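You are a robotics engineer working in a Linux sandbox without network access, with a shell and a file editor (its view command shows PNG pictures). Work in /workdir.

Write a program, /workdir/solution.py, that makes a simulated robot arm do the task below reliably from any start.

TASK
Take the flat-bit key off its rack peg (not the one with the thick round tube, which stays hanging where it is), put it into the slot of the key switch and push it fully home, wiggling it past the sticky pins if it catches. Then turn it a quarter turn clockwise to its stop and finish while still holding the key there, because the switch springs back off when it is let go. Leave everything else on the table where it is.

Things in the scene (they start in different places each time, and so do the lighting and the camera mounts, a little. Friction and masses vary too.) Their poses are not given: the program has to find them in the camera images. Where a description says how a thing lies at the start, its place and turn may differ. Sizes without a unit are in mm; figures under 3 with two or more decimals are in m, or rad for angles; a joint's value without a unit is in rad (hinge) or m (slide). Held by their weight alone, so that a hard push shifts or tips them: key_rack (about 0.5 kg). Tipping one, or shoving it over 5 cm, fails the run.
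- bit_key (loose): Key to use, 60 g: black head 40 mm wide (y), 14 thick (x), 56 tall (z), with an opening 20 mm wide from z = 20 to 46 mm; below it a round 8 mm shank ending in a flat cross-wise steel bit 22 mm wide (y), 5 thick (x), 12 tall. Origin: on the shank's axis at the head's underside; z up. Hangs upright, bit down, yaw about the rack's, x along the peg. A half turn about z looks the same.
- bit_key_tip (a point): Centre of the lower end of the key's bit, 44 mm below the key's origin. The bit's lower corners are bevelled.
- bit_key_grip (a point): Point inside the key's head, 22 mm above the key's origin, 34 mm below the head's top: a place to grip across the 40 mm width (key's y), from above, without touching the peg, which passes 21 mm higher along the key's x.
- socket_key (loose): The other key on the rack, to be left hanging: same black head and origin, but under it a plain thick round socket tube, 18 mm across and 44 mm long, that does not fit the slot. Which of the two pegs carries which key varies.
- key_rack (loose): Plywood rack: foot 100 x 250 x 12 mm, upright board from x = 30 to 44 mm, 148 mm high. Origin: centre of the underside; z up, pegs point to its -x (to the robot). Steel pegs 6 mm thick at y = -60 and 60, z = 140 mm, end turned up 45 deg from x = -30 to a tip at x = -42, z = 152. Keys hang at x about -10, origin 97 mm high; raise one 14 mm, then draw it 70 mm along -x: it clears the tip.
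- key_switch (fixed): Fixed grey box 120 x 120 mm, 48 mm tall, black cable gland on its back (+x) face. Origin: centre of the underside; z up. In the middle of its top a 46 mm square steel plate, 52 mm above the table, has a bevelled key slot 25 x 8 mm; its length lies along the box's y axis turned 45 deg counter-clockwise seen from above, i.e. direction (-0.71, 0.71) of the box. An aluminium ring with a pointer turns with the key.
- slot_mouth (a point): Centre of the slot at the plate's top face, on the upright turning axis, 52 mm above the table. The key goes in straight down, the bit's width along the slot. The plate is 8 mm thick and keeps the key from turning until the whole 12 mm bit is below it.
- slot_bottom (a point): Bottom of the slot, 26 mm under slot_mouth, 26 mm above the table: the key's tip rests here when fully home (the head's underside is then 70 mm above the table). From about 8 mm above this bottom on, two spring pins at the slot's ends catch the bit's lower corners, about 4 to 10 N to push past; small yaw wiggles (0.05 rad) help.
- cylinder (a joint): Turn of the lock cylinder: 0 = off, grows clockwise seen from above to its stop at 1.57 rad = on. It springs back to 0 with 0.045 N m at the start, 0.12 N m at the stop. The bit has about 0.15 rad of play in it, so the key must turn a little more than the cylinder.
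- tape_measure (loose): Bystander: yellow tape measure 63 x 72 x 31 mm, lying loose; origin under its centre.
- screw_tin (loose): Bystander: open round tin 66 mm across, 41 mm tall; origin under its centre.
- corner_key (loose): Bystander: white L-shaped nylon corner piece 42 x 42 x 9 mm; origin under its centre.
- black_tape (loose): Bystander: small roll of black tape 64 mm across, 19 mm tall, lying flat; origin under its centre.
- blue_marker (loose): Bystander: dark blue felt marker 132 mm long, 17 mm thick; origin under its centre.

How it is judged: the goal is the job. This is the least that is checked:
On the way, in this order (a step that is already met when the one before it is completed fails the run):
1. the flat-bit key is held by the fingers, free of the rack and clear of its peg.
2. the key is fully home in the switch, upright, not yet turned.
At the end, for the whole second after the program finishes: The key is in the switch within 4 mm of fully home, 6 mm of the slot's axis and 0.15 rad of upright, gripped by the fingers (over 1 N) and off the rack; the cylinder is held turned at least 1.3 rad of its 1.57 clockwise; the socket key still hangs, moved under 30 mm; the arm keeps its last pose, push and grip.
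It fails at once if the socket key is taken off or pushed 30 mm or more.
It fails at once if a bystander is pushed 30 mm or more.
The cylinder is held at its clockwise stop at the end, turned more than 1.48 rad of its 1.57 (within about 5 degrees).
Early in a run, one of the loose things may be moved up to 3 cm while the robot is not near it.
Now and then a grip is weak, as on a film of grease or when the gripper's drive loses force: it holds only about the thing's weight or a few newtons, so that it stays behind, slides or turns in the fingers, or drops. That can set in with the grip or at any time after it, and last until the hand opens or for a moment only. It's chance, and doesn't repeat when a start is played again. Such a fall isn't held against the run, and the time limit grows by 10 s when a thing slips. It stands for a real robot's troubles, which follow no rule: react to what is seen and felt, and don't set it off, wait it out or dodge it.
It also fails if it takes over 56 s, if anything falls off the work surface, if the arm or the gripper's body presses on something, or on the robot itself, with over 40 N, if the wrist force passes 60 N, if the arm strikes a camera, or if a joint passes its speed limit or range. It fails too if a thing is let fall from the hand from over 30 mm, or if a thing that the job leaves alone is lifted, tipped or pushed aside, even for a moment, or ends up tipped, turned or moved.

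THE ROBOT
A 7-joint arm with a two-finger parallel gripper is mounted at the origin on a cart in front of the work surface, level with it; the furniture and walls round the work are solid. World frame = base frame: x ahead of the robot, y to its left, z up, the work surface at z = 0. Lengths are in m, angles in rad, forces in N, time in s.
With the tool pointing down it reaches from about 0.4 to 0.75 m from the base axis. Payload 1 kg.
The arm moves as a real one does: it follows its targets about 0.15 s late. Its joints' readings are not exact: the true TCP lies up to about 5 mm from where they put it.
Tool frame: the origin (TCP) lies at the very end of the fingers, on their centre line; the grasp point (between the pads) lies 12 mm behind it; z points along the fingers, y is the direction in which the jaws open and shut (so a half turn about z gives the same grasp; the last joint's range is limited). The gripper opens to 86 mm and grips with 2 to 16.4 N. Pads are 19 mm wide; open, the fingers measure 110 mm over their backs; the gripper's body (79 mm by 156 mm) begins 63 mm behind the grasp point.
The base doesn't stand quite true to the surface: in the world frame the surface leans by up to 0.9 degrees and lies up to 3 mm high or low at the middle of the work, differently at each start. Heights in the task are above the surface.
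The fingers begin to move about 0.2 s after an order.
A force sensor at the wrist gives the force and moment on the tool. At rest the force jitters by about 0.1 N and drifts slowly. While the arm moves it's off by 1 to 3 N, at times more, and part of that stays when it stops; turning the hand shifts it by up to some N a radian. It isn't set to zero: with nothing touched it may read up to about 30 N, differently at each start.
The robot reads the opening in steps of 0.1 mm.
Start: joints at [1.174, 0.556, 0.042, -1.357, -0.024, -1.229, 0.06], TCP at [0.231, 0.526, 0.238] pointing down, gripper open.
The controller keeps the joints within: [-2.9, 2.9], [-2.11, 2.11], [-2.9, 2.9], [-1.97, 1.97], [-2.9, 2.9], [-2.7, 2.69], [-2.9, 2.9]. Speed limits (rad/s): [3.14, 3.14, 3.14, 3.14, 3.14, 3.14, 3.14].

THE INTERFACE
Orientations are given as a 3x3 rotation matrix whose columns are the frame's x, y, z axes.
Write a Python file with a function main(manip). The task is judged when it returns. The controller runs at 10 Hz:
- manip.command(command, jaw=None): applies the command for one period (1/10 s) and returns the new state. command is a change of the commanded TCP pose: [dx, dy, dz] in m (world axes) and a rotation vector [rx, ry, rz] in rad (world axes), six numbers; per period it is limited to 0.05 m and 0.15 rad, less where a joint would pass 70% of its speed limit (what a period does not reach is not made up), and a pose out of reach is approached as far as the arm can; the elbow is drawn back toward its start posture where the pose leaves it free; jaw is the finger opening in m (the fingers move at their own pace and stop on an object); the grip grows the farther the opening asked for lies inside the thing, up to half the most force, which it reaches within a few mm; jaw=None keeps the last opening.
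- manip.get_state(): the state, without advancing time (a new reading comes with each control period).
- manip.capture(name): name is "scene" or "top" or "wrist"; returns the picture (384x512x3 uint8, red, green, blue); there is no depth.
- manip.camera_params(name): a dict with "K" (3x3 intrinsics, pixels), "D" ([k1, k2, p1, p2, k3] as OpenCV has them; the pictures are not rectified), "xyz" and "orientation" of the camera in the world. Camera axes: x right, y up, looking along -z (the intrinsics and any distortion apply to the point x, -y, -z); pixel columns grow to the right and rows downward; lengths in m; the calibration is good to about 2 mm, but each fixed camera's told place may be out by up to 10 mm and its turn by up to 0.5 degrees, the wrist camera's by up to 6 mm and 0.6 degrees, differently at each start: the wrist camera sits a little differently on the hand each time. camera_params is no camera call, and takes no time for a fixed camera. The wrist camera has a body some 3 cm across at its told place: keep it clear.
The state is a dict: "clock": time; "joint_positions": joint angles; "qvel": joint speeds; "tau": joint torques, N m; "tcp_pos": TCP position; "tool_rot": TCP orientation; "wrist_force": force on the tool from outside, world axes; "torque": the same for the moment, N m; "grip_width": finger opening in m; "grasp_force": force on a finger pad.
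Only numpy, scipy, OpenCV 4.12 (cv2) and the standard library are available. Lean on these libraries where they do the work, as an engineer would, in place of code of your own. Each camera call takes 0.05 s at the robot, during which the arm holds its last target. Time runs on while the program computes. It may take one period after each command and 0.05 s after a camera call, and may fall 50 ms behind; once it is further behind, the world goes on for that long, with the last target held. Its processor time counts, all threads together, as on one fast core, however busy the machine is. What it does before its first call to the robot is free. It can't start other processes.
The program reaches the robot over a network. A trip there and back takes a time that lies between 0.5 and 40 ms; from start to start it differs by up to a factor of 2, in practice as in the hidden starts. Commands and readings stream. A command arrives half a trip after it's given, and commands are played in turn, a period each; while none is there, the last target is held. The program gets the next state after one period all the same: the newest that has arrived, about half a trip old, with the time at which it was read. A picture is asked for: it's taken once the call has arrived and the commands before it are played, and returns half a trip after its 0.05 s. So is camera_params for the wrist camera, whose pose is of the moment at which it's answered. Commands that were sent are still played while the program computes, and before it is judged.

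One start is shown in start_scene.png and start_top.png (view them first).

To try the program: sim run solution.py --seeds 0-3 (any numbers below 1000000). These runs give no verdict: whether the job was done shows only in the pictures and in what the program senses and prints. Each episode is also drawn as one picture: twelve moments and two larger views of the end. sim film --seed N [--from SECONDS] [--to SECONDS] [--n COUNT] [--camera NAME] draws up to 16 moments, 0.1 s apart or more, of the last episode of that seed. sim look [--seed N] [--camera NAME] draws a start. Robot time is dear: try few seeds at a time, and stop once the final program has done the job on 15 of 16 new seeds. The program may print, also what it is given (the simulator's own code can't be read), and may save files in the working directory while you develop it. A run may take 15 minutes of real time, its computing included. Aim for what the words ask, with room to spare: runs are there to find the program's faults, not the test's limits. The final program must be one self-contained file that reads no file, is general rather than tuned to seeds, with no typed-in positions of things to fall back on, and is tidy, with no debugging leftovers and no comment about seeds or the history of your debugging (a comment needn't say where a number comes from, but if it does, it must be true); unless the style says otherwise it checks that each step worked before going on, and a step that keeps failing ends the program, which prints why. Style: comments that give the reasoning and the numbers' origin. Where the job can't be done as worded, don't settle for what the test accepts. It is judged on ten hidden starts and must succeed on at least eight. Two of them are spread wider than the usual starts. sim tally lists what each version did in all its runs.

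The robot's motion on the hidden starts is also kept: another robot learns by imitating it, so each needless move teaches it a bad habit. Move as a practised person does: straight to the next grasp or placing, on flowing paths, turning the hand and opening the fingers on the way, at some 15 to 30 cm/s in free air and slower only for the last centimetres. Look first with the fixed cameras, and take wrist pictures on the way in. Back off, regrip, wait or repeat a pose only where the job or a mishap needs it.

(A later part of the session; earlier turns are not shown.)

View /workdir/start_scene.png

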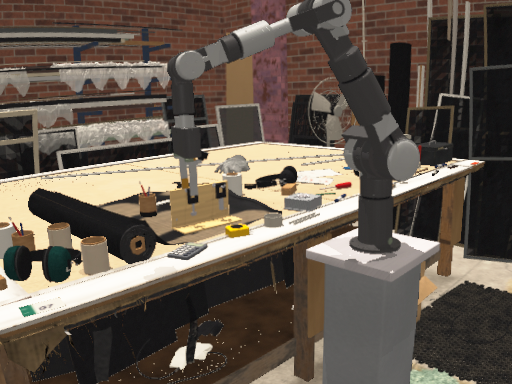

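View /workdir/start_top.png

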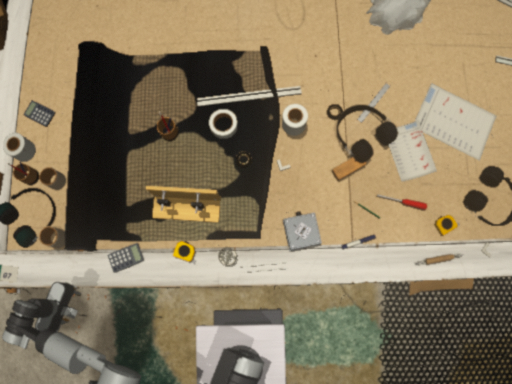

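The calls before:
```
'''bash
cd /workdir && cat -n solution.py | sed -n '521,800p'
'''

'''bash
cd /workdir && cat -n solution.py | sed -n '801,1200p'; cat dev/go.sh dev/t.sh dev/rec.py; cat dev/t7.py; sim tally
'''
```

```text
   521	    def halt(self, pose):
   522	        self.lead = self.ref = pose
   523	        self.window = deque([pose] * len(SMOOTHING), maxlen=len(SMOOTHING))
   524	
   525	    def nudge(self, offset):
   526	        """Move at once, past the smoothing, as feedback from touch must."""
   527	        self.lead = self.lead + offset
   528	        self.window = deque([pose + offset for pose in self.window], maxlen=len(SMOOTHING))
   529	
   530	    def tick(self):
   531	        self.window.append(self.lead)
   532	        before, self.ref = self.ref, SMOOTHING @ np.array(self.window)
   533	        last, target = self.sent[-1][1], self.ref + self.trim
   534	        turn = Rotation.from_euler("ZYX", target[3:]) * Rotation.from_euler("ZYX", last[3:]).inv()
   535	        self.read(self.manip.command(np.r_[target[:3] - last[:3], turn.as_rotvec()], self.jaw))
   536	        self.sent.extend([(max(self.clock - DT, self.sent[-1][0]), last), (self.clock, target)])
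   537	        # At speed, the doubt about the lag would swamp the gap, so it is then tracked more slowly.
   538	        rate = np.maximum(np.abs(self.ref - before), np.abs(self.ref - self.pose) / 2) / DT
   539	        doubt = (rate / [0.04, 0.04, 0.04, 0.2, 0.2, 0.2]) ** 2 + (np.linalg.norm(rate[:3]) / 0.12) ** 2
   540	        gap = interpolate(self.sent, self.clock - LAG) - self.pose
   541	        self.trim = self.trim + self.trimming * 0.5 / (1 + doubt) * (gap - self.trim)
   542	
   543	    def advance(self, goal, speed, spin=1.0):
   544	        """One period toward the goal.  True once the lead is there; the hand comes about 0.4 s later."""
   545	        gap = goal - self.lead
   546	        time = max(np.linalg.norm(gap[:3]) / speed, np.linalg.norm(gap[3:]) / spin, DT)
   547	        self.lead = self.lead + gap * DT / time
   548	        self.tick()
   549	        return time <= DT
   550	
   551	    def move(self, goal, speed):
   552	        while not self.advance(goal, speed):
   553	            pass
   554	
   555	    def wait(self, done, seconds):
   556	        for _ in range(round(seconds / DT)):
   557	            if done():
   558	                break
   559	            self.tick()
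   560	        return done()
   561	
   562	    def settle(self, within):
   563	        self.wait(lambda: np.linalg.norm(self.pose[:3] - self.lead[:3]) < within
   564	                  and np.linalg.norm(self.pose[3:] - self.lead[3:]) < 0.03, 0.8)
   565	
   566	    def distance(self, pose):
   567	        """From the hand to a pose, seen from above."""
   568	        return np.linalg.norm(pose[:2] - self.pose[:2])
   569	
   570	
   571	# ---------------------------------------------------------------- the job
   572	
   573	OPEN, SHUT = 0.064, 0.025  # 12 mm to spare on each side of the head; well inside it, so that a loss shows
   574	FIRM = 6.0  # a sound grip reads 8.2 N, half the gripper's most
   575	CRUISE = 0.28
   576	HOVER = 0.045  # over the slot: the sideways wander at the start of a descent dies out within this
   577	
   578	
   579	class GiveUp(Exception):
   580	    pass
   581	
   582	
   583	class Job:
   584	    """The steps of the job.  Each checks its work and returns the step to take next."""
   585	
   586	    def __init__(self, manip):
   587	        self.manip = manip
   588	        top, scene = self.fixed_view("top"), self.fixed_view("scene")
   589	        self.rack, rack_score = find_rack(top)
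   590	        self.switch, switch_score = find_switch(top)
   591	        if min(rack_score, switch_score) < 0.35:  # the true ones scored 0.55 and more in trials
   592	            raise GiveUp("the top camera does not show the rack and the switch")
   593	        self.lens = manip.camera_params("wrist")
   594	        self.arm = Arm(manip)
   595	        self.mount = self.measure_mount()
   596	
   597	        # The two fixed cameras disagree by some cm, so the rack is first lined up in the scene picture.
   598	        scene.screens = [(part, self.arm.hand) for part in hand_parts(self.arm.width)]
   599	        shifts = grid(span(0.048, 0.003), span(0.033, 0.003), 0) @ scene.pose[:3, :3].T
   600	        q, _ = RACK.search(scene, [self.rack], shifts, 0.008, 1.0)
   601	        self.evidence = bit_evidence(scene, RACK.fit(scene, q, (2, 1.5), 0.003)[0])
   602	
   603	        self.held = None  # the key's pose in the hand's frame
   604	        self.aim = np.zeros(3)  # what touch has added to the slot's seen place
   605	        self.switch_seen = False
   606	        self.mishaps = Counter()
   607	
   608	    def run(self):
   609	        step = self.reach
   610	        while step:
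   611	            step = step()
   612	
   613	    def mishap(self, what, limit=3):
   614	        self.mishaps[what] += 1
   615	        print(f"{self.arm.clock:.1f} s: {what}")
   616	        if self.mishaps[what] > limit:
   617	            raise GiveUp(f"{what}, {limit + 1} times")
   618	
   619	    # ---- seeing
   620	
   621	    def fixed_view(self, name):
   622	        lens = self.manip.camera_params(name)
   623	        return View(self.manip.capture(name), lens, flipped(lens["xyz"], lens["orientation"]))
   624	
   625	    def measure_mount(self):
   626	        """The wrist camera's frame in the hand: the told one, corrected by where it sees the pads."""
   627	        told = np.linalg.inv(self.arm.hand) @ flipped(self.lens["xyz"], self.lens["orientation"])
   628	        view, model = View(self.manip.capture("wrist"), self.lens, told), pads(self.arm.width)
   629	        shifts = grid(span(0.012, 0.001), span(0.012, 0.001), 0) @ told[:3, :3].T
   630	        q, _ = model.search(view, [np.zeros(6)], shifts, 0.002, 1.5)
   631	        q, share = model.fit(view, q, (5, 3, 2, 1.5), 0.001, prior=np.zeros(6))
   632	        if share < 0.5:
   633	            raise GiveUp("the wrist camera does not show the finger pads")
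   634	        return np.linalg.inv(to_matrix(q)) @ told
   635	
   636	    def look(self):
   637	        """A wrist picture, posed where the hand was when the 0.05 s camera call began."""
   638	        image = self.manip.capture("wrist")
   639	        self.arm.read(self.manip.get_state())
   640	        hand = to_matrix(interpolate(self.arm.track, self.arm.clock - 0.06))
   641	        return View(image, self.lens, hand @ self.mount, [(part, hand) for part in hand_parts(self.arm.width)])
   642	
   643	    def see_rack(self, view, wide):
   644	        q = np.r_[self.rack[:4], 0, 0, self.rack[6:]]
   645	        if wide:  # the top camera may be 25 mm out, and the rack may have been moved 30 mm since
   646	            shifts = grid(span(0.055, 0.005), span(0.055, 0.005), 0)
   647	            q, _ = RACK.search(view, turned(q, span(0.07, 0.07)), shifts, 0.016, 3.0)
   648	        shifts = grid(span(0.006, 0.002), span(0.006, 0.002), span(0.012, 0.004) if wide else span(0.004, 0.004))
   649	        q, _ = RACK.search(view, turned(q, span(0.04 * wide, 0.04)), shifts, 0.012, 1.5)
   650	        q, share = RACK.fit(view, q, (5, 3, 2), 0.004)
   651	        if share < 0.5:
   652	            return False
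   653	        self.rack = q
   654	        self.evidence += bit_evidence(view, q)
   655	        return True
   656	
   657	    def find_on_peg(self, view):
   658	        """After a slip the bit key may hang anywhere along its peg.  True if it hangs there at all."""
   659	        key, along = 6 + 5 * self.peg(), to_matrix(self.rack)[:3, 0]
   660	        q = to_pose(rack_frames(self.rack)[1 + self.peg()])
   661	        found, score = HELD_KEY.search(view, turned(q, span(0.3, 0.15)), span(0.03, 0.002)[:, None, None] * along, 0.003, 2)
   662	        if score < 0.45:
   663	            return False
   664	        self.rack[key] += along @ (found - q)[:3]
   665	        self.rack[key + 2] += found[3] - q[3]
   666	        return self.see_rack(view, wide=False)
   667	
   668	    def see_held(self, view):
   669	        """Measure the key in the hand by its head (the bit can't be told from the steel plate).
   670	
   671	        Returns how far it has moved there since it was last seen."""
   672	        hand = view.pose @ np.linalg.inv(self.mount)
   673	        local = View(view.raw, self.lens, self.mount, [(part, np.eye(4)) for part in hand_parts(self.arm.width)])
   674	        head, before = HELD_KEY, self.held
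   675	        q, share = head.fit(local, before, (6, 3, 2), 0.002)
   676	        if share < 0.8:
   677	            starts = [np.array([-0.026 * np.sin(a), 0, 0.012 - 0.026 * np.cos(a), 0, a, 0])
   678	                      for a in before[4] + span(0.6, 0.1)]
   679	            shifts = grid(span(0.012, 0.002), 0, span(0.03, 0.002) - 0.012)
   680	            other, other_share = head.fit(local, head.search(local, starts, shifts, 0.004, 2.5)[0], (6, 3, 2), 0.002)
   681	            if other_share > share + 0.1:
   682	                q, share = other, other_share
   683	        if share > 0.4:
   684	            self.held = q
   685	        view.screens += [(part, hand @ to_matrix(self.held)) for part in key_parts("bit")]
   686	        return np.linalg.norm(apply(to_matrix(self.held), KEY_TIP) - apply(to_matrix(before), KEY_TIP))
   687	
   688	    def see_switch(self, view):
   689	        q = np.r_[self.switch[:4], 0, 0]
   690	        if not self.switch_seen:
   691	            shifts = grid(span(0.033, 0.003), span(0.033, 0.003), 0)
   692	            q, _ = SWITCH.search(view, turned(q, span(0.06, 0.06)), shifts, 0.008, 2.0)
   693	        q, share = SWITCH_MARKS.fit(view, q, (4, 2.5, 1.5), 0.002)
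   694	        self.switch_seen = share > 0.5
   695	        if self.switch_seen:
   696	            self.switch = q
   697	            self.sight_error = (view.pose @ np.linalg.inv(self.mount))[:3, :3] @ SIGHT_ERROR
   698	        return self.switch_seen
   699	
   700	    # ---- where things are
   701	
   702	    sight_error = np.zeros(3)
   703	
   704	    def peg(self):
   705	        return 0 if self.evidence > 0 else 1
   706	
   707	    def grasp_pose(self, above=0.0):
   708	        key = rack_frames(self.rack)[1 + self.peg()]
   709	        return np.r_[apply(key, GRIP_HEIGHT * UP) + above * UP, to_pose(key)[3], 0, 0]
   710	
   711	    def mouth(self):
   712	        return apply(to_matrix(self.switch), SLOT_MOUTH) + self.sight_error
   713	
   714	    def tip(self):
   715	        return apply(self.arm.hand @ to_matrix(self.held), KEY_TIP)
   716	
   717	    def depth(self):
   718	        return self.mouth()[2] - self.tip()[2]
   719	
   720	    def key_turn(self):
   721	        """How far the key is turned clockwise from the slot."""
   722	        return self.switch[3] - to_pose(self.arm.hand @ to_matrix(self.held))[3]
   723	
   724	    def slot_pose(self, above, turn=0.0):
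   725	        """The hand's pose that stands the key upright, in line with the slot, its tip this far over it."""
   726	        key = frame(self.mouth() + self.aim + above * UP - KEY_TIP, (0, 0, self.switch[3] - turn))
   727	        return self.arm.near(to_pose(key @ np.linalg.inv(to_matrix(self.held))))
   728	
   729	    def holding(self):
   730	        return abs(self.arm.width - KEY_WIDTH) < 0.004
   731	
   732	    # ---- the hand
   733	
   734	    def close(self):
   735	        """Grip the head.  True if the fingers stop at its width and press firmly."""
   736	        arm = self.arm
   737	        arm.jaw = SHUT
   738	        self.held = WELL_HELD
   739	        return arm.wait(lambda: arm.squeeze > FIRM and abs(arm.width - KEY_WIDTH) < 0.0008, 1.0)
   740	
   741	    def release(self):
   742	        self.arm.jaw = OPEN
   743	        self.arm.wait(lambda: self.arm.width > OPEN - 0.008, 1.0)
   744	
   745	    # ---- the steps
   746	
   747	    def reach(self):
   748	        """Fly to a point over the bit key, finding the rack in a wrist picture on the way."""
   749	        arm, seen = self.arm, False
   750	        arm.jaw = OPEN
   751	        while True:
   752	            hover = self.grasp_pose(0.08)  # the fingertips pass 35 mm over the heads
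   753	            left = np.linalg.norm(hover[:2] - arm.lead[:2])
   754	            there = arm.advance(hover, np.clip(2.5 * left, 0.12, CRUISE))
   755	            if seen and there:
   756	                return self.grip
   757	            if not seen and arm.distance(hover) < 0.12:
   758	                seen = self.see_rack(self.look(), wide=True)
   759	                if not seen:
   760	                    self.mishap("the wrist camera does not show the rack", 6)
   761	
   762	    def grip(self):
   763	        """Come down round the head, with a close look that also confirms which key it is."""
   764	        arm, peg = self.arm, self.peg()
   765	        while arm.pose[2] > self.grasp_pose(0.068)[2]:
   766	            arm.advance(self.grasp_pose(), 0.11)
   767	        before = self.grasp_pose()
   768	        if not self.see_rack(self.look(), wide=False) or self.peg() != peg \
   769	                or np.linalg.norm(self.grasp_pose()[:3] - before[:3]) > 0.008:
   770	            self.mishap("the bit key is not where it seemed")
   771	            arm.move(np.r_[arm.lead[:2], self.grasp_pose(0.08)[2], arm.lead[3:]], 0.15)
   772	            return self.reach
   773	        arm.move(self.grasp_pose(), 0.11)
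   774	        arm.settle(0.005)  # the fingers start 0.2 s late, by when the hand is there
   775	        while not self.close():
   776	            self.mishap("the grip on the hanging key is not firm")
   777	            self.release()
   778	        self.see_held(self.look())
   779	        return self.unhook
   780	
   781	    def unhook(self):
   782	        """Raise the key and draw it off its peg, watching that it comes along and does not snag."""
   783	        arm, gripped = self.arm, self.held
   784	        start, out = np.r_[arm.pose[:3], arm.lead[3:]], -to_matrix(self.rack)[:3, 0]
   785	        # The opening's top clears the peg's tip from 12 mm up and its bottom meets the peg at 20 mm.
   786	        raised = shifted(start, 0.015 * UP)
   787	        clear = shifted(raised, (0.08 + (start[:3] - self.rack[:3]) @ -out) * out)  # 70 mm from its usual place
   788	        arm.tare()
   789	        arm.move(raised, 0.06)
   790	        arm.wait(lambda: arm.pose[2] > start[2] + 0.004, 0.5)
   791	        checked = False
   792	        while True:
   793	            there = arm.advance(clear, 0.12 if checked else 0.05)
   794	            drawn = (arm.pose[:3] - start[:3]) @ out
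   795	            if not checked and (arm.pose[2] > start[2] + 0.012 or drawn > 0.006):
   796	                checked = True
   797	                if self.see_held(self.look()) > 0.003:
   798	                    self.mishap("the key slid in the fingers on its peg")
   799	                    break
   800	            if arm.squeeze < FIRM or not self.holding():
```

```text
   801	                self.mishap("the grip gave way on the peg")
   802	                break
   803	            if arm.force_at(arm.pose[:3] + 0.035 * UP) @ out < -2.5:  # much more would drag the 5 N rack
   804	                self.mishap("the key snagged on its peg")
   805	                break
   806	            if there and checked:
   807	                return self.carry
   808	
   809	        # Hang it back, higher by what it has sunk in the fingers if it has to pass the tip again.
   810	        arm.halt(arm.ref)
   811	        if self.holding():
   812	            self.see_held(self.look())
   813	            sunk = gripped[2] - self.held[2]
   814	            if (arm.ref[:3] - start[:3]) @ out > 0.025:
   815	                arm.move(np.r_[arm.lead[:2], raised[2] + sunk, arm.lead[3:]], 0.06)
   816	            arm.move(np.r_[start[:2], arm.lead[2], start[3:]], 0.06)
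   817	            arm.move(shifted(start, min(sunk, 0.015) * UP), 0.06)
   818	            arm.settle(0.003)
   819	        self.release()
   820	        arm.move(np.r_[arm.lead[:2], self.grasp_pose(0.06)[2], arm.lead[3:]], 0.15)
   821	        arm.move(self.grasp_pose(0.07), 0.15)
   822	        arm.settle(0.006)
   823	        return self.grip if self.find_on_peg(self.look()) else self.lost
   824	
   825	    def way_round_rack(self):
   826	        """A point to pass on the way to the switch, if the straight way brushes the rack."""
   827	        rack = to_matrix(self.rack)
   828	        start, end = (apply(np.linalg.inv(rack), p[:3]) for p in (self.arm.lead, self.slot_pose(HOVER)))
   829	        side = np.sign(end[1] - start[1])
   830	        # The other peg's tip and the board's end; the fingers reach 33 mm from the TCP.
   831	        corners = np.array([[-0.045, -PEG_Y[self.peg()] * MM], [0.03, side * 0.125]])
   832	        for via in [start] + [np.array([-0.095, side * y, end[2]]) for y in np.arange(0.06, 0.21, 0.02)]:
   833	            line = np.linspace(via[:2], end[:2], 40)
   834	            if np.linalg.norm(line[:, None] - corners, axis=2).min() > 0.048 \
   835	                    and not ((line[:, 0] > -0.06) & (np.abs(line[:, 1]) < 0.06)).any():
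   836	                break
   837	        return apply(rack, via)
   838	
   839	    def carry(self):
   840	        """Take the key to a point over the slot, turning it on the way."""
   841	        arm = self.arm
   842	        via, goal = self.way_round_rack(), self.slot_pose(HOVER)
   843	        first, second = np.linalg.norm(via - arm.lead[:3]), np.linalg.norm(goal[:3] - via)
   844	        via = np.r_[via, arm.lead[3:] + (goal[3:] - arm.lead[3:]) * first / (first + second)]
   845	        passed, seen = first < MM, False
   846	        while self.holding():
   847	            if not passed:
   848	                passed = arm.advance(via, 0.24)
   849	                continue
   850	            hover = self.slot_pose(HOVER)
   851	            left = np.linalg.norm(hover[:2] - arm.lead[:2])
   852	            if arm.advance(hover, np.clip(2.5 * left, 0.08, 0.24)) and seen:
   853	                return self.insert
   854	            if not seen and arm.distance(hover) < 0.07:
   855	                view = self.look()
   856	                self.see_held(view)
   857	                seen = self.see_switch(view)
   858	                if not seen:
   859	                    self.mishap("the wrist camera does not show the switch", 6)
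   860	        return self.lost
   861	
   862	    def insert(self):
   863	        """Lower the key in one slow movement, taking the last aim on the way."""
   864	        arm = self.arm
   865	        while self.holding() and self.depth() < -0.03:
   866	            arm.advance(self.slot_pose(0.015), 0.04)
   867	        view = self.look()
   868	        self.see_held(view)
   869	        if not self.see_switch(view):
   870	            self.mishap("the wrist camera does not show the switch", 6)
   871	            return self.insert
   872	        for _ in range(40):
   873	            if not self.holding() or self.depth() > -0.005:
   874	                break
   875	            # The bit has 1.5 mm to spare on each side; while it is further off, it slows down.
   876	            astray = np.linalg.norm((self.tip() - self.mouth() - self.aim)[:2])
   877	            near = self.depth() > -0.018
   878	            speed = 0.01 if near and astray > 0.0015 else 0.025 if near else 0.035
   879	            goal = self.slot_pose(0)
   880	            arm.advance(np.r_[goal[:2], arm.lead[2] - speed * DT, goal[3:]], 0.06)
   881	        arm.tare()
   882	        return self.push if self.holding() else self.lost
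   883	
   884	    def yield_sideways(self, force, dead):
   885	        """Give way to a sideways force, of which 2 N pivots the key in the fingers (measured).
   886	
   887	        The arm gives 1 mm to about 2 N, so this takes away about half of it each period."""
   888	        give = np.clip(0.25 * MM * (force[:2] - np.clip(force[:2], -dead, dead)), -MM, MM)
   889	        self.arm.nudge(np.r_[give, 0, 0, 0, 0])
   890	
   891	    def push(self):
   892	        """Push the key down the slot by feel, wiggling it if the pins hold it up."""
   893	        arm = self.arm
   894	        across = to_matrix(self.switch)[:3, 0]
   895	        wall, stuck, wiggle = 0.0, 0, 0.0
   896	        arm.halt(arm.ref)
   897	        arm.trimming[2] = 0
   898	        for _ in range(60):
   899	            force, depth = arm.force_at(self.tip()), self.depth()
   900	            if not self.holding():
   901	                return self.lost
   902	            if force[2] > 2.5 or np.linalg.norm(force[:2]) > 0.5:
   903	                arm.trimming[:] = 0  # from the first touch on, the slot guides the key
   904	            if not arm.trimming.any():
   905	                self.yield_sideways(force, 0.3)
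   906	            if force[2] < 2.5 and abs(force @ across) > 0.5:
   907	                wall = np.sign(force @ across)
   908	            sank = arm.track[-2][1][2] - arm.pose[2]
   909	            stuck = stuck + 1 if force[2] > 3.5 and sank < 0.5 * MM else 0
   910	            at_pins = depth > 0.015  # they begin at 18 mm
   911	            if stuck >= 3 and not at_pins:
   912	                return self.aim_again(wall * across)
   913	            # Home, or seemingly past it because the fingers are sliding down the head.
   914	            if stuck and force[2] > 7 and depth > SLOT_DEPTH - 0.002 or depth > SLOT_DEPTH + 0.004 or stuck > 20:
   915	                break
   916	            # 0.05 rad to and fro, as the task advises, once the pins have stopped it.
   917	            swing = 0.05 * np.sin(np.pi * (stuck - 2) / 3) if at_pins and stuck > 2 else 0.0
   918	            # Up to 2 cm/s, easing off toward a push that slides the bit down a bevel, or that is over
   919	            # the pins' 10 N.  The arm gives 1 mm to about 3 N along z (measured).
   920	            down = np.clip((13 - force[2]) * 0.15 if at_pins else (6 - force[2]) * 0.4, -1, 2) * MM
   921	            # The keyway under the plate leaves only about 0.7 mm (measured): give the arm time to centre.
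   922	            if 0.003 < depth < 0.01 and abs(across @ (self.tip() - self.mouth() - self.aim)) > 0.6 * MM:
   923	                down = min(down, 0.8 * MM)
   924	            arm.nudge(np.array([0, 0, -down, swing - wiggle, 0, 0]))
   925	            wiggle = swing
   926	            arm.tick()
   927	        arm.halt(np.r_[arm.ref[:2], max(arm.ref[2], arm.pose[2] - 0.002), arm.ref[3] - wiggle, arm.ref[4:]])
   928	        arm.tick()
   929	        view = self.look()
   930	        slid = self.see_held(view)
   931	        self.see_switch(view)
   932	        if self.depth() < SLOT_DEPTH - 0.0025 or slid > 0.004 or arm.squeeze < FIRM:
   933	            self.mishap("the key is not home in a firm grip")
   934	            return self.regrip
   935	        # Turning needs the pads flat on the head, and the hand over the slot's axis.
   936	        x, _, z, _, pitch, _ = np.abs(self.held - WELL_HELD)
   937	        return self.turn if x < 0.005 and z < 0.014 and pitch < 0.12 else self.regrip
   938	
   939	    def aim_again(self, away):
   940	        """The bit stands on the plate, or on the rim of the narrower keyway that is felt under it.
   941	        Lift it free and try beside that spot: away from a wall if one was felt, else each side in turn."""
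   942	        arm, depth = self.arm, self.depth()
   943	        self.mishap("the bit caught on the way in", 6)
   944	        tries = self.mishaps["the bit caught on the way in"]
   945	        view = self.look()
   946	        self.see_held(view)
   947	        self.see_switch(view)
   948	        across = to_matrix(self.switch)[:3, 0]
   949	        off = across @ (self.tip() - self.mouth())
   950	        if away.any():
   951	            self.aim = across * off + 1.2 * MM * away
   952	        elif tries == 1 and abs(off) > 0.7 * MM:  # seen to be off: the middle itself is yet to be tried
   953	            self.aim = np.zeros(3)
   954	        else:
   955	            self.aim = across * MM * (-1) ** tries * (0.6 + 0.4 * tries)
   956	        arm.halt(arm.pose)
   957	        arm.trimming[:] = 1
   958	        arm.move(self.slot_pose(0.004 - self.depth() if depth > 0.006 else 0.005), 0.04)
   959	        arm.settle(0.001)
   960	        return self.push
   961	
   962	    def see_standing(self, view, depth):
   963	        """The pose of the free key (that of its tip) standing about this deep in the slot, or None."""
   964	        tip = self.mouth() - np.clip(depth, 0.012, SLOT_DEPTH) * UP
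   965	        turns = np.arange(0, 1.8, 0.15) if depth > 0.02 else [0]  # the plate locks it until the bit is through
   966	        starts = [np.r_[tip, self.switch[3] - turn, lean, 0] for turn in turns for lean in span(0.16, 0.08)]
   967	        shifts = grid(span(0.002, 0.002), span(0.002, 0.002), span(0.008, 0.004))
   968	        q, _ = STANDING_KEY.search(view, starts, shifts, 0.004, 3)
   969	        q, share = STANDING_KEY.fit(view, q, (8, 5, 3, 2), 0.002, prior=np.r_[tip, q[3], 0, 0])
   970	        return q if share > 0.6 else None
   971	
   972	    def regrip(self):
   973	        """Let go of the key where it stands in the slot, see how far it springs back, and grip it afresh."""
   974	        arm, depth = self.arm, self.depth() if self.holding() else 0.021
   975	        self.release()
   976	        arm.trimming[:] = 1
   977	        arm.halt(arm.pose)
   978	        for _ in range(4):  # until the key is at rest and the hand in line with it
   979	            key = self.see_standing(self.look(), depth)
   980	            if key is None:
   981	                return self.lost
   982	            head = apply(STANDING_KEY.frames(key)[0], GRIP_HEIGHT * UP)
   983	            goal = np.r_[head, key[3] + np.pi * round((arm.pose[3] - key[3]) / np.pi), 0, 0]
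   984	            if np.abs(goal - arm.pose)[3:].max() < 0.12 and np.linalg.norm((goal - arm.pose)[:3]) < 0.004:
   985	                break
   986	            arm.move(goal, 0.08)
   987	            arm.settle(0.002)
   988	        arm.lead = goal
   989	        arm.tare()
   990	        if not self.close():
   991	            self.mishap("the grip on the standing key is not firm")
   992	            return self.regrip
   993	        view = self.look()
   994	        self.see_held(view)
   995	        self.see_switch(view)
   996	        self.aim = np.zeros(3)
   997	        if self.depth() > SLOT_DEPTH - 0.0025 and self.key_turn() > 0.2:
   998	            return self.turn
   999	        if np.abs(self.slot_pose(0) - arm.pose)[3:].max() > 0.04:  # it leant, or lay askew in its play
  1000	            arm.move(self.slot_pose(-self.depth()), 0.03)
  1001	            arm.settle(0.002)
  1002	        return self.push
  1003	
  1004	    def turn(self):
  1005	        """Turn clockwise about the slot's axis until the stop is felt, and stay there."""
  1006	        arm = self.arm
  1007	        arm.halt(arm.ref)
  1008	        arm.trimming[:] = [0, 0, 0, 0, 1, 1]
  1009	        past = deque(maxlen=3)
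  1010	        for _ in range(60):
  1011	            force, angle = arm.force_at(self.tip()), self.key_turn()
  1012	            # A head that turns between the pads prises them apart.
  1013	            if arm.squeeze < FIRM or abs(arm.width - KEY_WIDTH) > 0.0009 or angle > KEY_AT_STOP + 0.2:
  1014	                break
  1015	            # The spring and the sensor's drift add up to 0.8 N m a radian, the stop about 5 (measured).
  1016	            past.append(arm.loads[-1][5] - 0.6 * angle)
  1017	            if angle > KEY_AT_STOP - 0.08 and past[-1] > min(past) + 0.06:
  1018	                arm.halt(np.r_[arm.ref[:3], arm.pose[3] - 0.012, arm.ref[4:]])  # a light press on the stop
  1019	                arm.tick()
  1020	                arm.tick()
  1021	                view = self.look()
  1022	                self.see_held(view)
  1023	                self.see_switch(view)
  1024	                if self.depth() < SLOT_DEPTH - 0.003 or arm.squeeze < FIRM or abs(self.held[3]) > 0.12:
  1025	                    break
  1026	                if self.key_turn() > KEY_AT_STOP - 0.05:
  1027	                    print(f"{arm.clock:.1f} s: the key is held at the stop, turned {self.key_turn():.2f} rad")
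  1028	                    return None
  1029	                past.clear()
  1030	            self.yield_sideways(force, 0.8)
  1031	            arm.nudge(np.array([0, 0, np.clip((force[2] - 3) * 0.08 * MM, -MM, MM), 0, 0, 0]))  # 3 N keep it home
  1032	            # Brisk until the lead is 0.1 rad short of the stop, then gently.
  1033	            step = np.clip(KEY_AT_STOP - 0.1 - (angle + arm.pose[3] - arm.lead[3]), 0.025, 0.11)
  1034	            swung = apply(frame(self.tip(), (0, 0, -step)), arm.pose[:3] - self.tip()) - arm.pose[:3]
  1035	            arm.lead = arm.lead + np.r_[swung, -step, 0, 0]
  1036	            arm.tick()
  1037	        self.mishap("the key slipped in the turn")
  1038	        arm.halt(arm.ref)
  1039	        return self.regrip
  1040	
  1041	    # ---- a fallen key
  1042	
  1043	    def look_down(self, spot):
  1044	        """A picture from straight over a spot, with the fingers clear of the rack."""
  1045	        arm = self.arm
  1046	        arm.move(np.r_[(spot - apply(frame(rotvec=arm.lead[3] * UP), (0.06, 0, 0)))[:2], 0.2, arm.lead[3:]], 0.2)
  1047	        arm.settle(0.004)
  1048	        return self.look()
  1049	
  1050	    def lost(self):
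  1051	        """Rise, and look down at where the key left the hand."""
  1052	        arm = self.arm
  1053	        self.mishap("the key is out of the hand", 2)
  1054	        spot = arm.track[-4][1][:3] * [1, 1, 0]  # the fingers take some 0.3 s to close on nothing
  1055	        arm.jaw, arm.trimming[:] = OPEN, 1
  1056	        arm.halt(arm.ref)
  1057	        arm.move(np.r_[arm.lead[:2], 0.19, arm.lead[3], 0, 0], 0.2)
  1058	        view = self.look_down(spot)
  1059	        if np.linalg.norm((spot - self.mouth())[:2]) < 0.02 and self.see_standing(view, 0.018) is not None:
  1060	            arm.move(np.r_[self.mouth() + 0.11 * UP, self.switch[3], 0, 0], 0.2)
  1061	            arm.settle(0.005)
  1062	            return self.regrip
  1063	        if np.linalg.norm((spot - self.grasp_pose()[:3])[:2]) < 0.07 and self.find_on_peg(view):
  1064	            return self.reach
  1065	        return self.seek(view, spot)
  1066	
  1067	    def seek(self, view, spot):
  1068	        frames, other = rack_frames(self.rack), 2 - self.peg()
  1069	        view.screens += [(part, frames[part.body]) for part in BARE_RACK[1:] + key_parts("tube", other)]
  1070	        view.screens.append((LID, to_matrix(self.switch)))
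  1071	        share, model, self.fallen = find_fallen(view, np.r_[spot[:2], (self.rack[2] + self.switch[2]) / 2])
  1072	        if share < 0.35:
  1073	            raise GiveUp("the fallen key is not to be seen lying on the table")
  1074	        return self.pick_up if model is FLAT_KEY else self.tip_over
  1075	
  1076	    def room_for_hand(self, pose):
  1077	        """Whether the open hand and its camera can come straight down to this pose past rack and switch."""
  1078	        boxes = [((-0.012, 0.012), 0.046, 0.0), ((-0.015, 0.015), 0.06, 0.03), ((-0.04, 0.04), 0.08, 0.07)]
  1079	        hand = [grid(np.linspace(*x, 7), np.linspace(-y, y, 13), z)[:, 0] for x, y, z in boxes]
  1080	        hand = apply(to_matrix(pose), np.vstack(hand + [self.mount[:3, 3] + grid(*[[-0.02, 0.02]] * 2, -0.02)[:, 0]]))
  1081	        rack, box = to_matrix(self.rack), to_matrix(self.switch) @ frame(rotvec=(0, 0, -np.pi / 4))
  1082	        # Centre, half sizes and height of the foot, the board, each peg with its key, and the switch.
  1083	        blocks = [(rack, (0, 0), (50, 125), 12), (rack, (37, 0), (7, 125), 148), (box, (0, 0), (60, 60), 54)]
  1084	        blocks += [(rack, (-8, y), (38, 20), 155) for y in PEG_Y]
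  1085	        for T, centre, half, height in blocks:
  1086	            p = apply(np.linalg.inv(T), hand) / MM
  1087	            if ((np.abs(p[:, :2] - centre) < np.add(half, 4)).all(1) & (p[:, 2] < height - 1)).any():
  1088	                return False
  1089	        return True
  1090	
  1091	    def over_fallen(self, points):
  1092	        """Bring the hand, in line with the fallen key, 70 mm over the first of these points of it that
  1093	        has room.  Returns the pose at that point."""
  1094	        arm, key = self.arm, self.fallen
  1095	        bearing = np.arctan2(key[1], key[0])  # the last joint turns 2.9 rad each way from this
  1096	        yaws = [yaw for yaw in key[3] + np.pi * np.arange(-4, 3) if abs(yaw - bearing) < 2.5]
  1097	        yaws.sort(key=lambda yaw: abs(yaw - arm.pose[3]))
  1098	        poses = [np.r_[apply(frame(key[:3], key[3] * UP), point), yaw, 0, 0] for point in points for yaw in yaws]
  1099	        goal = next((pose for pose in poses if self.room_for_hand(pose)), None)
  1100	        if goal is None:
  1101	            raise GiveUp("the fallen key lies too near the rack or the switch to be gripped")
  1102	        arm.move(np.r_[goal[:2], arm.lead[2], goal[3:]], 0.2)
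  1103	        arm.move(shifted(goal, 0.07 * UP), 0.2)
  1104	        return goal
  1105	
  1106	    def tip_over(self):
  1107	        """The key stands on its head's edge: push that over with the inside of one open finger."""
  1108	        arm, key = self.arm, self.fallen
  1109	        self.mishap("the key lies on its edge", 2)
  1110	        # It is to fall away from the table's front edge, unless it could not be gripped there.
  1111	        across = frame(rotvec=key[3] * UP)[:3, 1]
  1112	        side = np.sign(across[0])
  1113	        landing = np.r_[key[:2] + 0.03 * side * across[:2], key[2] - 0.018]
  1114	        if not any(self.room_for_hand(np.r_[landing, key[3] + turn, 0, 0]) for turn in (0, np.pi)):
  1115	            side = -side
  1116	        away = side * across
  1117	        # The finger starts 8 mm off the head and 8 mm under its top.
  1118	        start = self.over_fallen([(x, side * (OPEN / 2 - 0.015), 0.012) for x in (-0.015, -0.035, 0)])
  1119	        arm.move(start, 0.1)
  1120	        arm.settle(0.003)
  1121	        arm.move(shifted(start, 0.03 * away + 0.003 * UP), 0.06)
  1122	        arm.move(np.r_[arm.lead[:2], 0.19, arm.lead[3:]], 0.2)
  1123	        return self.seek(self.look_down(key[:3] + 0.03 * away), key[:3] + 0.03 * away)
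  1124	
  1125	    def pick_up(self):
  1126	        """Grip the flat head across its width with the fingertips."""
  1127	        arm, key = self.arm, self.fallen
  1128	        goal = self.over_fallen([(x, 0, -0.005) for x in (-0.016, -0.028, -0.004)])
  1129	        arm.settle(0.005)
  1130	        closer, share = FLAT_KEY.fit(self.look(), key, (10, 6, 3, 2), 0.002)
  1131	        if share > 0.5:
  1132	            goal, key = goal + np.r_[(closer - key)[:4], 0, 0], closer
  1133	        arm.move(shifted(goal, 0.012 * UP), 0.1)
  1134	        arm.settle(0.003)
  1135	        arm.tare()
  1136	        # The head is only 14 mm thick, so the table is found by touch.
  1137	        while arm.force_at(arm.pose[:3])[2] < 3 and arm.pose[2] > goal[2] - 0.008:
  1138	            arm.nudge(np.r_[-1.5 * MM * UP, 0, 0, 0])
  1139	            arm.tick()
  1140	        arm.halt(np.r_[goal[:2], arm.pose[2] + 0.002, goal[3:]])
  1141	        firm = self.close()
  1142	        self.held = np.linalg.inv(arm.hand) @ to_matrix(key)
  1143	        if not firm:
  1144	            self.release()
  1145	            return self.lost
  1146	        return self.stand_up
  1147	
  1148	    def stand_up(self):
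  1149	        """Swing the flat key upright between the pads, by setting its tip against the side of the
  1150	        fixed switch box and carrying the hand round that point.  About 2 N at the tip pivot it."""
  1151	        arm, lying = self.arm, self.held
  1152	        pivot = 0.006 * UP  # the middle of what the fingertips cover of the head
  1153	        tip = apply(lying, FALLEN_TIP) - pivot
  1154	        way, length = np.sign(tip[0]), np.linalg.norm(tip)
  1155	        box = to_matrix(self.switch) @ frame(rotvec=(0, 0, -np.pi / 4))
  1156	        side = np.sign(apply(np.linalg.inv(box), self.rack[:3])[1])  # use the side away from the rack
  1157	        inward, yaw = side * box[:3, 1], self.switch[3] - np.pi / 4 + side * way * np.pi / 2
  1158	        # 12 mm under the box's top edge.  The bit is 2.5 mm thick from its middle; 1.5 mm of that press.
  1159	        spot = apply(box, (0, -side * 0.061, 0.036))
  1160	
  1161	        def on_arc(slope, back=0.0):
  1162	            # From 0.7 rad down, where a push on the wall no longer jams, the hand untilts as the key rises.
  1163	            tilt = way * 0.7 * (np.pi / 2 - slope) / (np.pi / 2 - 0.7)
  1164	            pads_at = spot - (length * np.cos(slope) + back) * inward + length * np.sin(slope) * UP
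  1165	            return np.r_[pads_at - apply(to_matrix([0, 0, 0, yaw, tilt, 0]), pivot), yaw, tilt, 0]
  1166	
  1167	        start = on_arc(0.7, 0.012)
  1168	        by_rack = np.linalg.norm((arm.pose[:3] - self.rack[:3])[:2]) < 0.25
  1169	        arm.move(np.r_[arm.lead[:2], 0.19 if by_rack else 0.13, arm.lead[3:]], 0.15)
  1170	        for goal, speed in [(np.r_[start[:2], 0.13, start[3:]], 0.2), (start, 0.1), (on_arc(0.7), 0.04)]:
  1171	            while not arm.advance(goal, speed):
  1172	                if not self.holding():
  1173	                    return self.lost
  1174	        arm.trimming[:] = 0
  1175	        for slope in np.linspace(0.7, np.pi / 2, 18):
  1176	            arm.advance(on_arc(slope), 0.1)
  1177	        arm.settle(0.003)
  1178	        arm.trimming[:] = 1
  1179	        arm.move(shifted(on_arc(np.pi / 2, 0.008), 0.06 * UP), 0.1)
  1180	        self.held = np.r_[pivot + length * -UP - KEY_TIP, 0, 0, 0]
  1181	        self.see_held(self.look())
  1182	        if not self.holding() or abs(self.held[4]) > 0.5:
  1183	            raise GiveUp("the fallen key did not swing upright")
  1184	        self.switch_seen, self.aim = False, np.zeros(3)
  1185	        return self.carry
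  1186	
  1187	
  1188	def main(manip):
  1189	    try:
  1190	        Job(manip).run()
  1191	    except GiveUp as reason:
  1192	        print(f"Stopped: {reason}.")
#!/bin/bash
cd /workdir; tag=$1; shift; mkdir -p dev/runs
cat solution.py dev/rec.py $FAULT > dev/prog.py
for s in "$@"; do sim run dev/prog.py --seeds $s | grep -v '^1 run' | tee dev/runs/${tag}_$s.txt; mv dev/last.pkl dev/runs/${tag}_$s.pkl; done
tag=$1; seed=$2; shift; shift; bash dev/mkfault.sh "$@"; FAULT=dev/fault.py dev/go.sh $tag $seed | grep -v 'drawn\|rack True'

import pickle as _pk, os as _os, time as _time
_LOG = []
np.set_printoptions(precision=2, suppress=True, linewidth=220)
def NOTE(**k): _LOG.append(('note', k))
class _Rec:
    def __init__(s, m): s.m = m; s.job=None
    def command(s, c, jaw=None):
        jaw=_fault(s,jaw)
        r = s.m.command(c, jaw); _LOG.append(('cmd', np.array(c), jaw, r))
        j=_J[0]
        if j is not None and hasattr(j,'mishaps'):
            a=j.arm; NOTE(ref=a.ref, trim=a.trim.copy(), zero=a.zero, step=_J[1], h=j.held if np.ndim(j.held)==1 else None, mouth=j.mouth(), syaw=j.switch[3], aim=j.aim)
        return r
    def get_state(s):
        r = s.m.get_state(); _LOG.append(('state', r)); return r
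    def capture(s, n):
        r = s.m.capture(n); _LOG.append(('img', n, r)); return r
    def camera_params(s, n):
        r = s.m.camera_params(n); _LOG.append(('par', n, r)); return r
def _fault(s,jaw): return jaw
_J=[None,None]; _SH=[None]
_f0=Model.fit
def _fit(s,*a,**k):
    r=_f0(s,*a,**k); _SH[0]=round(float(r[1]),2); return r
Model.fit=_fit
def _wrap(name,after=None,step=False):
    f=getattr(Job,name,None)
    if f is None: return
    def g(s,*a,**k):
        _J[0]=s
        if step: _J[1]=name; print('%.2f >'%s.arm.clock,name)
        t=_time.process_time(); r=f(s,*a,**k)
        if after: after(s,r,round(_time.process_time()-t,2))
        return r
    setattr(Job,name,g)
def _rel(s):
    return "" if s.held is None else "%s %.3f"%((s.tip()-s.mouth())@to_matrix(s.switch)[:3,:3]*1e3, s.key_turn())
    return '' if s.held is None else ((s.tip()-s.mouth())@to_matrix(s.switch)[:3,:3]*1e3, round(s.key_turn(),3))
_wrap('look',lambda s,v,t:NOTE(view=v.pose,hand=v.pose@np.linalg.inv(s.mount),width=s.arm.width,mount=s.mount))
_wrap('see_rack',lambda s,r,t:(NOTE(rack=s.rack),print('   %.2f rack'%s.arm.clock,r,_SH[0],s.rack[:4]*1e3,'key',s.grasp_pose()[:4]*1e3,'ev %.2f'%s.evidence,t)))
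_wrap('see_held',lambda s,r,t:(NOTE(held=s.held),print('   %.2f held'%s.arm.clock,_SH[0],s.held*1e3,t)))
_wrap('see_switch',lambda s,r,t:(NOTE(switch=s.switch),print('   %.2f switch'%s.arm.clock,r,_SH[0],s.switch[:4]*1e3,_rel(s),t)))
_wrap('__init__',lambda s,r,t:print('top',s.rack[:4],s.switch[:4],'ev %.2f'%s.evidence,t))
for _n in 'reach grip unhook carry insert push regrip turn lost pick_up'.split(): _wrap(_n,step=True)
_main = main
def main(m):
    try: _main(_Rec(m))
    finally: _pk.dump(_LOG, open('dev/last.pkl', 'wb'))
_wrap('see_standing',lambda s,r,t:(r is not None and NOTE(lying=STANDING_KEY.frames(r)[0]),print('   %.2f standing'%s.arm.clock,_SH[0],None if r is None else np.r_[r[:3]-s.mouth(),s.switch[3]-r[3],r[4:]]*1e3,t)))
_wrap('tip_over',step=True); _wrap('seek',lambda s,r,t:print('   %.2f seek'%s.arm.clock,r.__name__,s.fallen*1e3,t))
_wrap('find_on_peg',lambda s,r,t:print('   %.2f on peg'%s.arm.clock,r,t))
_wrap('stand_up',step=True)
from show import *
import time
def test(name):
    name,_,k=name.partition(':'); s=shots(name)[int(k or -1)]; v=s['v']; spot=apply(s['hand'],(0.06,0,0))*[1,1,0]-.002*UP
    r=[x['rack'] for x in shots(name) if 'rack' in x][-1]; F=rack_frames(r); v.screens+=[(p,F[p.body]) for p in BARE_RACK[1:]+key_parts('tube',1)+key_parts('tube',2)]
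    t=time.process_time(); f,M,q=find_fallen(v,spot); print(name,f,M is FLAT_KEY,q*1e3,time.process_time()-t)
    return draw(s['raw'],[M.outline(v,q,.002)],(0,0,512,384),2)
if __name__=='__main__':
    ims=[test(n) for n in sys.argv[1:]]
    if len(ims)%2: ims.append(ims[0]*0)
    cv2.imwrite('dev/m.png',np.vstack([np.hstack(ims[i:i+2]) for i in range(0,len(ims),2)]))
versions 1-5: 18 runs
version 6, dev/prog.py: 2 runs, on seeds 3,11; peak wrist force 13 N, highest fall 0 mm, largest shift of a thing to be left alone 5 mm
version 7, dev/prog.py: 6 runs, on seeds 1-2,4-7; peak wrist force 20 N, highest fall 0 mm, largest shift of a thing to be left alone 0 mm
version 8, dev/prog.py: 8 runs, on seeds 1,6,8-10,12-14; peak wrist force 16 N, highest fall 0 mm, largest shift of a thing to be left alone 0 mm
version 9, dev/prog.py: 1 runs, on seeds 15; peak wrist force 14 N, highest fall 0 mm, largest shift of a thing to be left alone 0 mm
version 10, dev/prog.py: 1 runs, on seeds 16; peak wrist force 13 N, highest fall 0 mm, largest shift of a thing to be left alone 0 mm
version 11, dev/prog.py: 1 runs, on seeds 17; peak wrist force 12 N, highest fall 0 mm, largest shift of a thing to be left alone 0 mm
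version 12, dev/prog.py: 1 runs, on seeds 18; peak wrist force 4 N, highest fall 68 mm, largest shift of a thing to be left alone 0 mm
version 13, dev/prog.py: 1 runs, on seeds 18; peak wrist force 15 N, highest fall 79 mm, largest shift of a thing to be left alone 0 mm
version 14, dev/prog.py: 1 runs, on seeds 19; peak wrist force 4 N, highest fall 59 mm, largest shift of a thing to be left alone 0 mm
version 15, dev/prog.py: 1 runs, on seeds 19; peak wrist force 16 N, highest fall 62 mm, largest shift of a thing to be left alone 7 mm
version 16, dev/prog.py: 1 runs, on seeds 20; peak wrist force 14 N, highest fall 64 mm, largest shift of a thing to be left alone 0 mm
version 17, dev/prog.py: 1 runs, on seeds 21; peak wrist force 4 N, highest fall 43 mm, largest shift of a thing to be left alone 0 mm
The program as it stands hasn't run.
```

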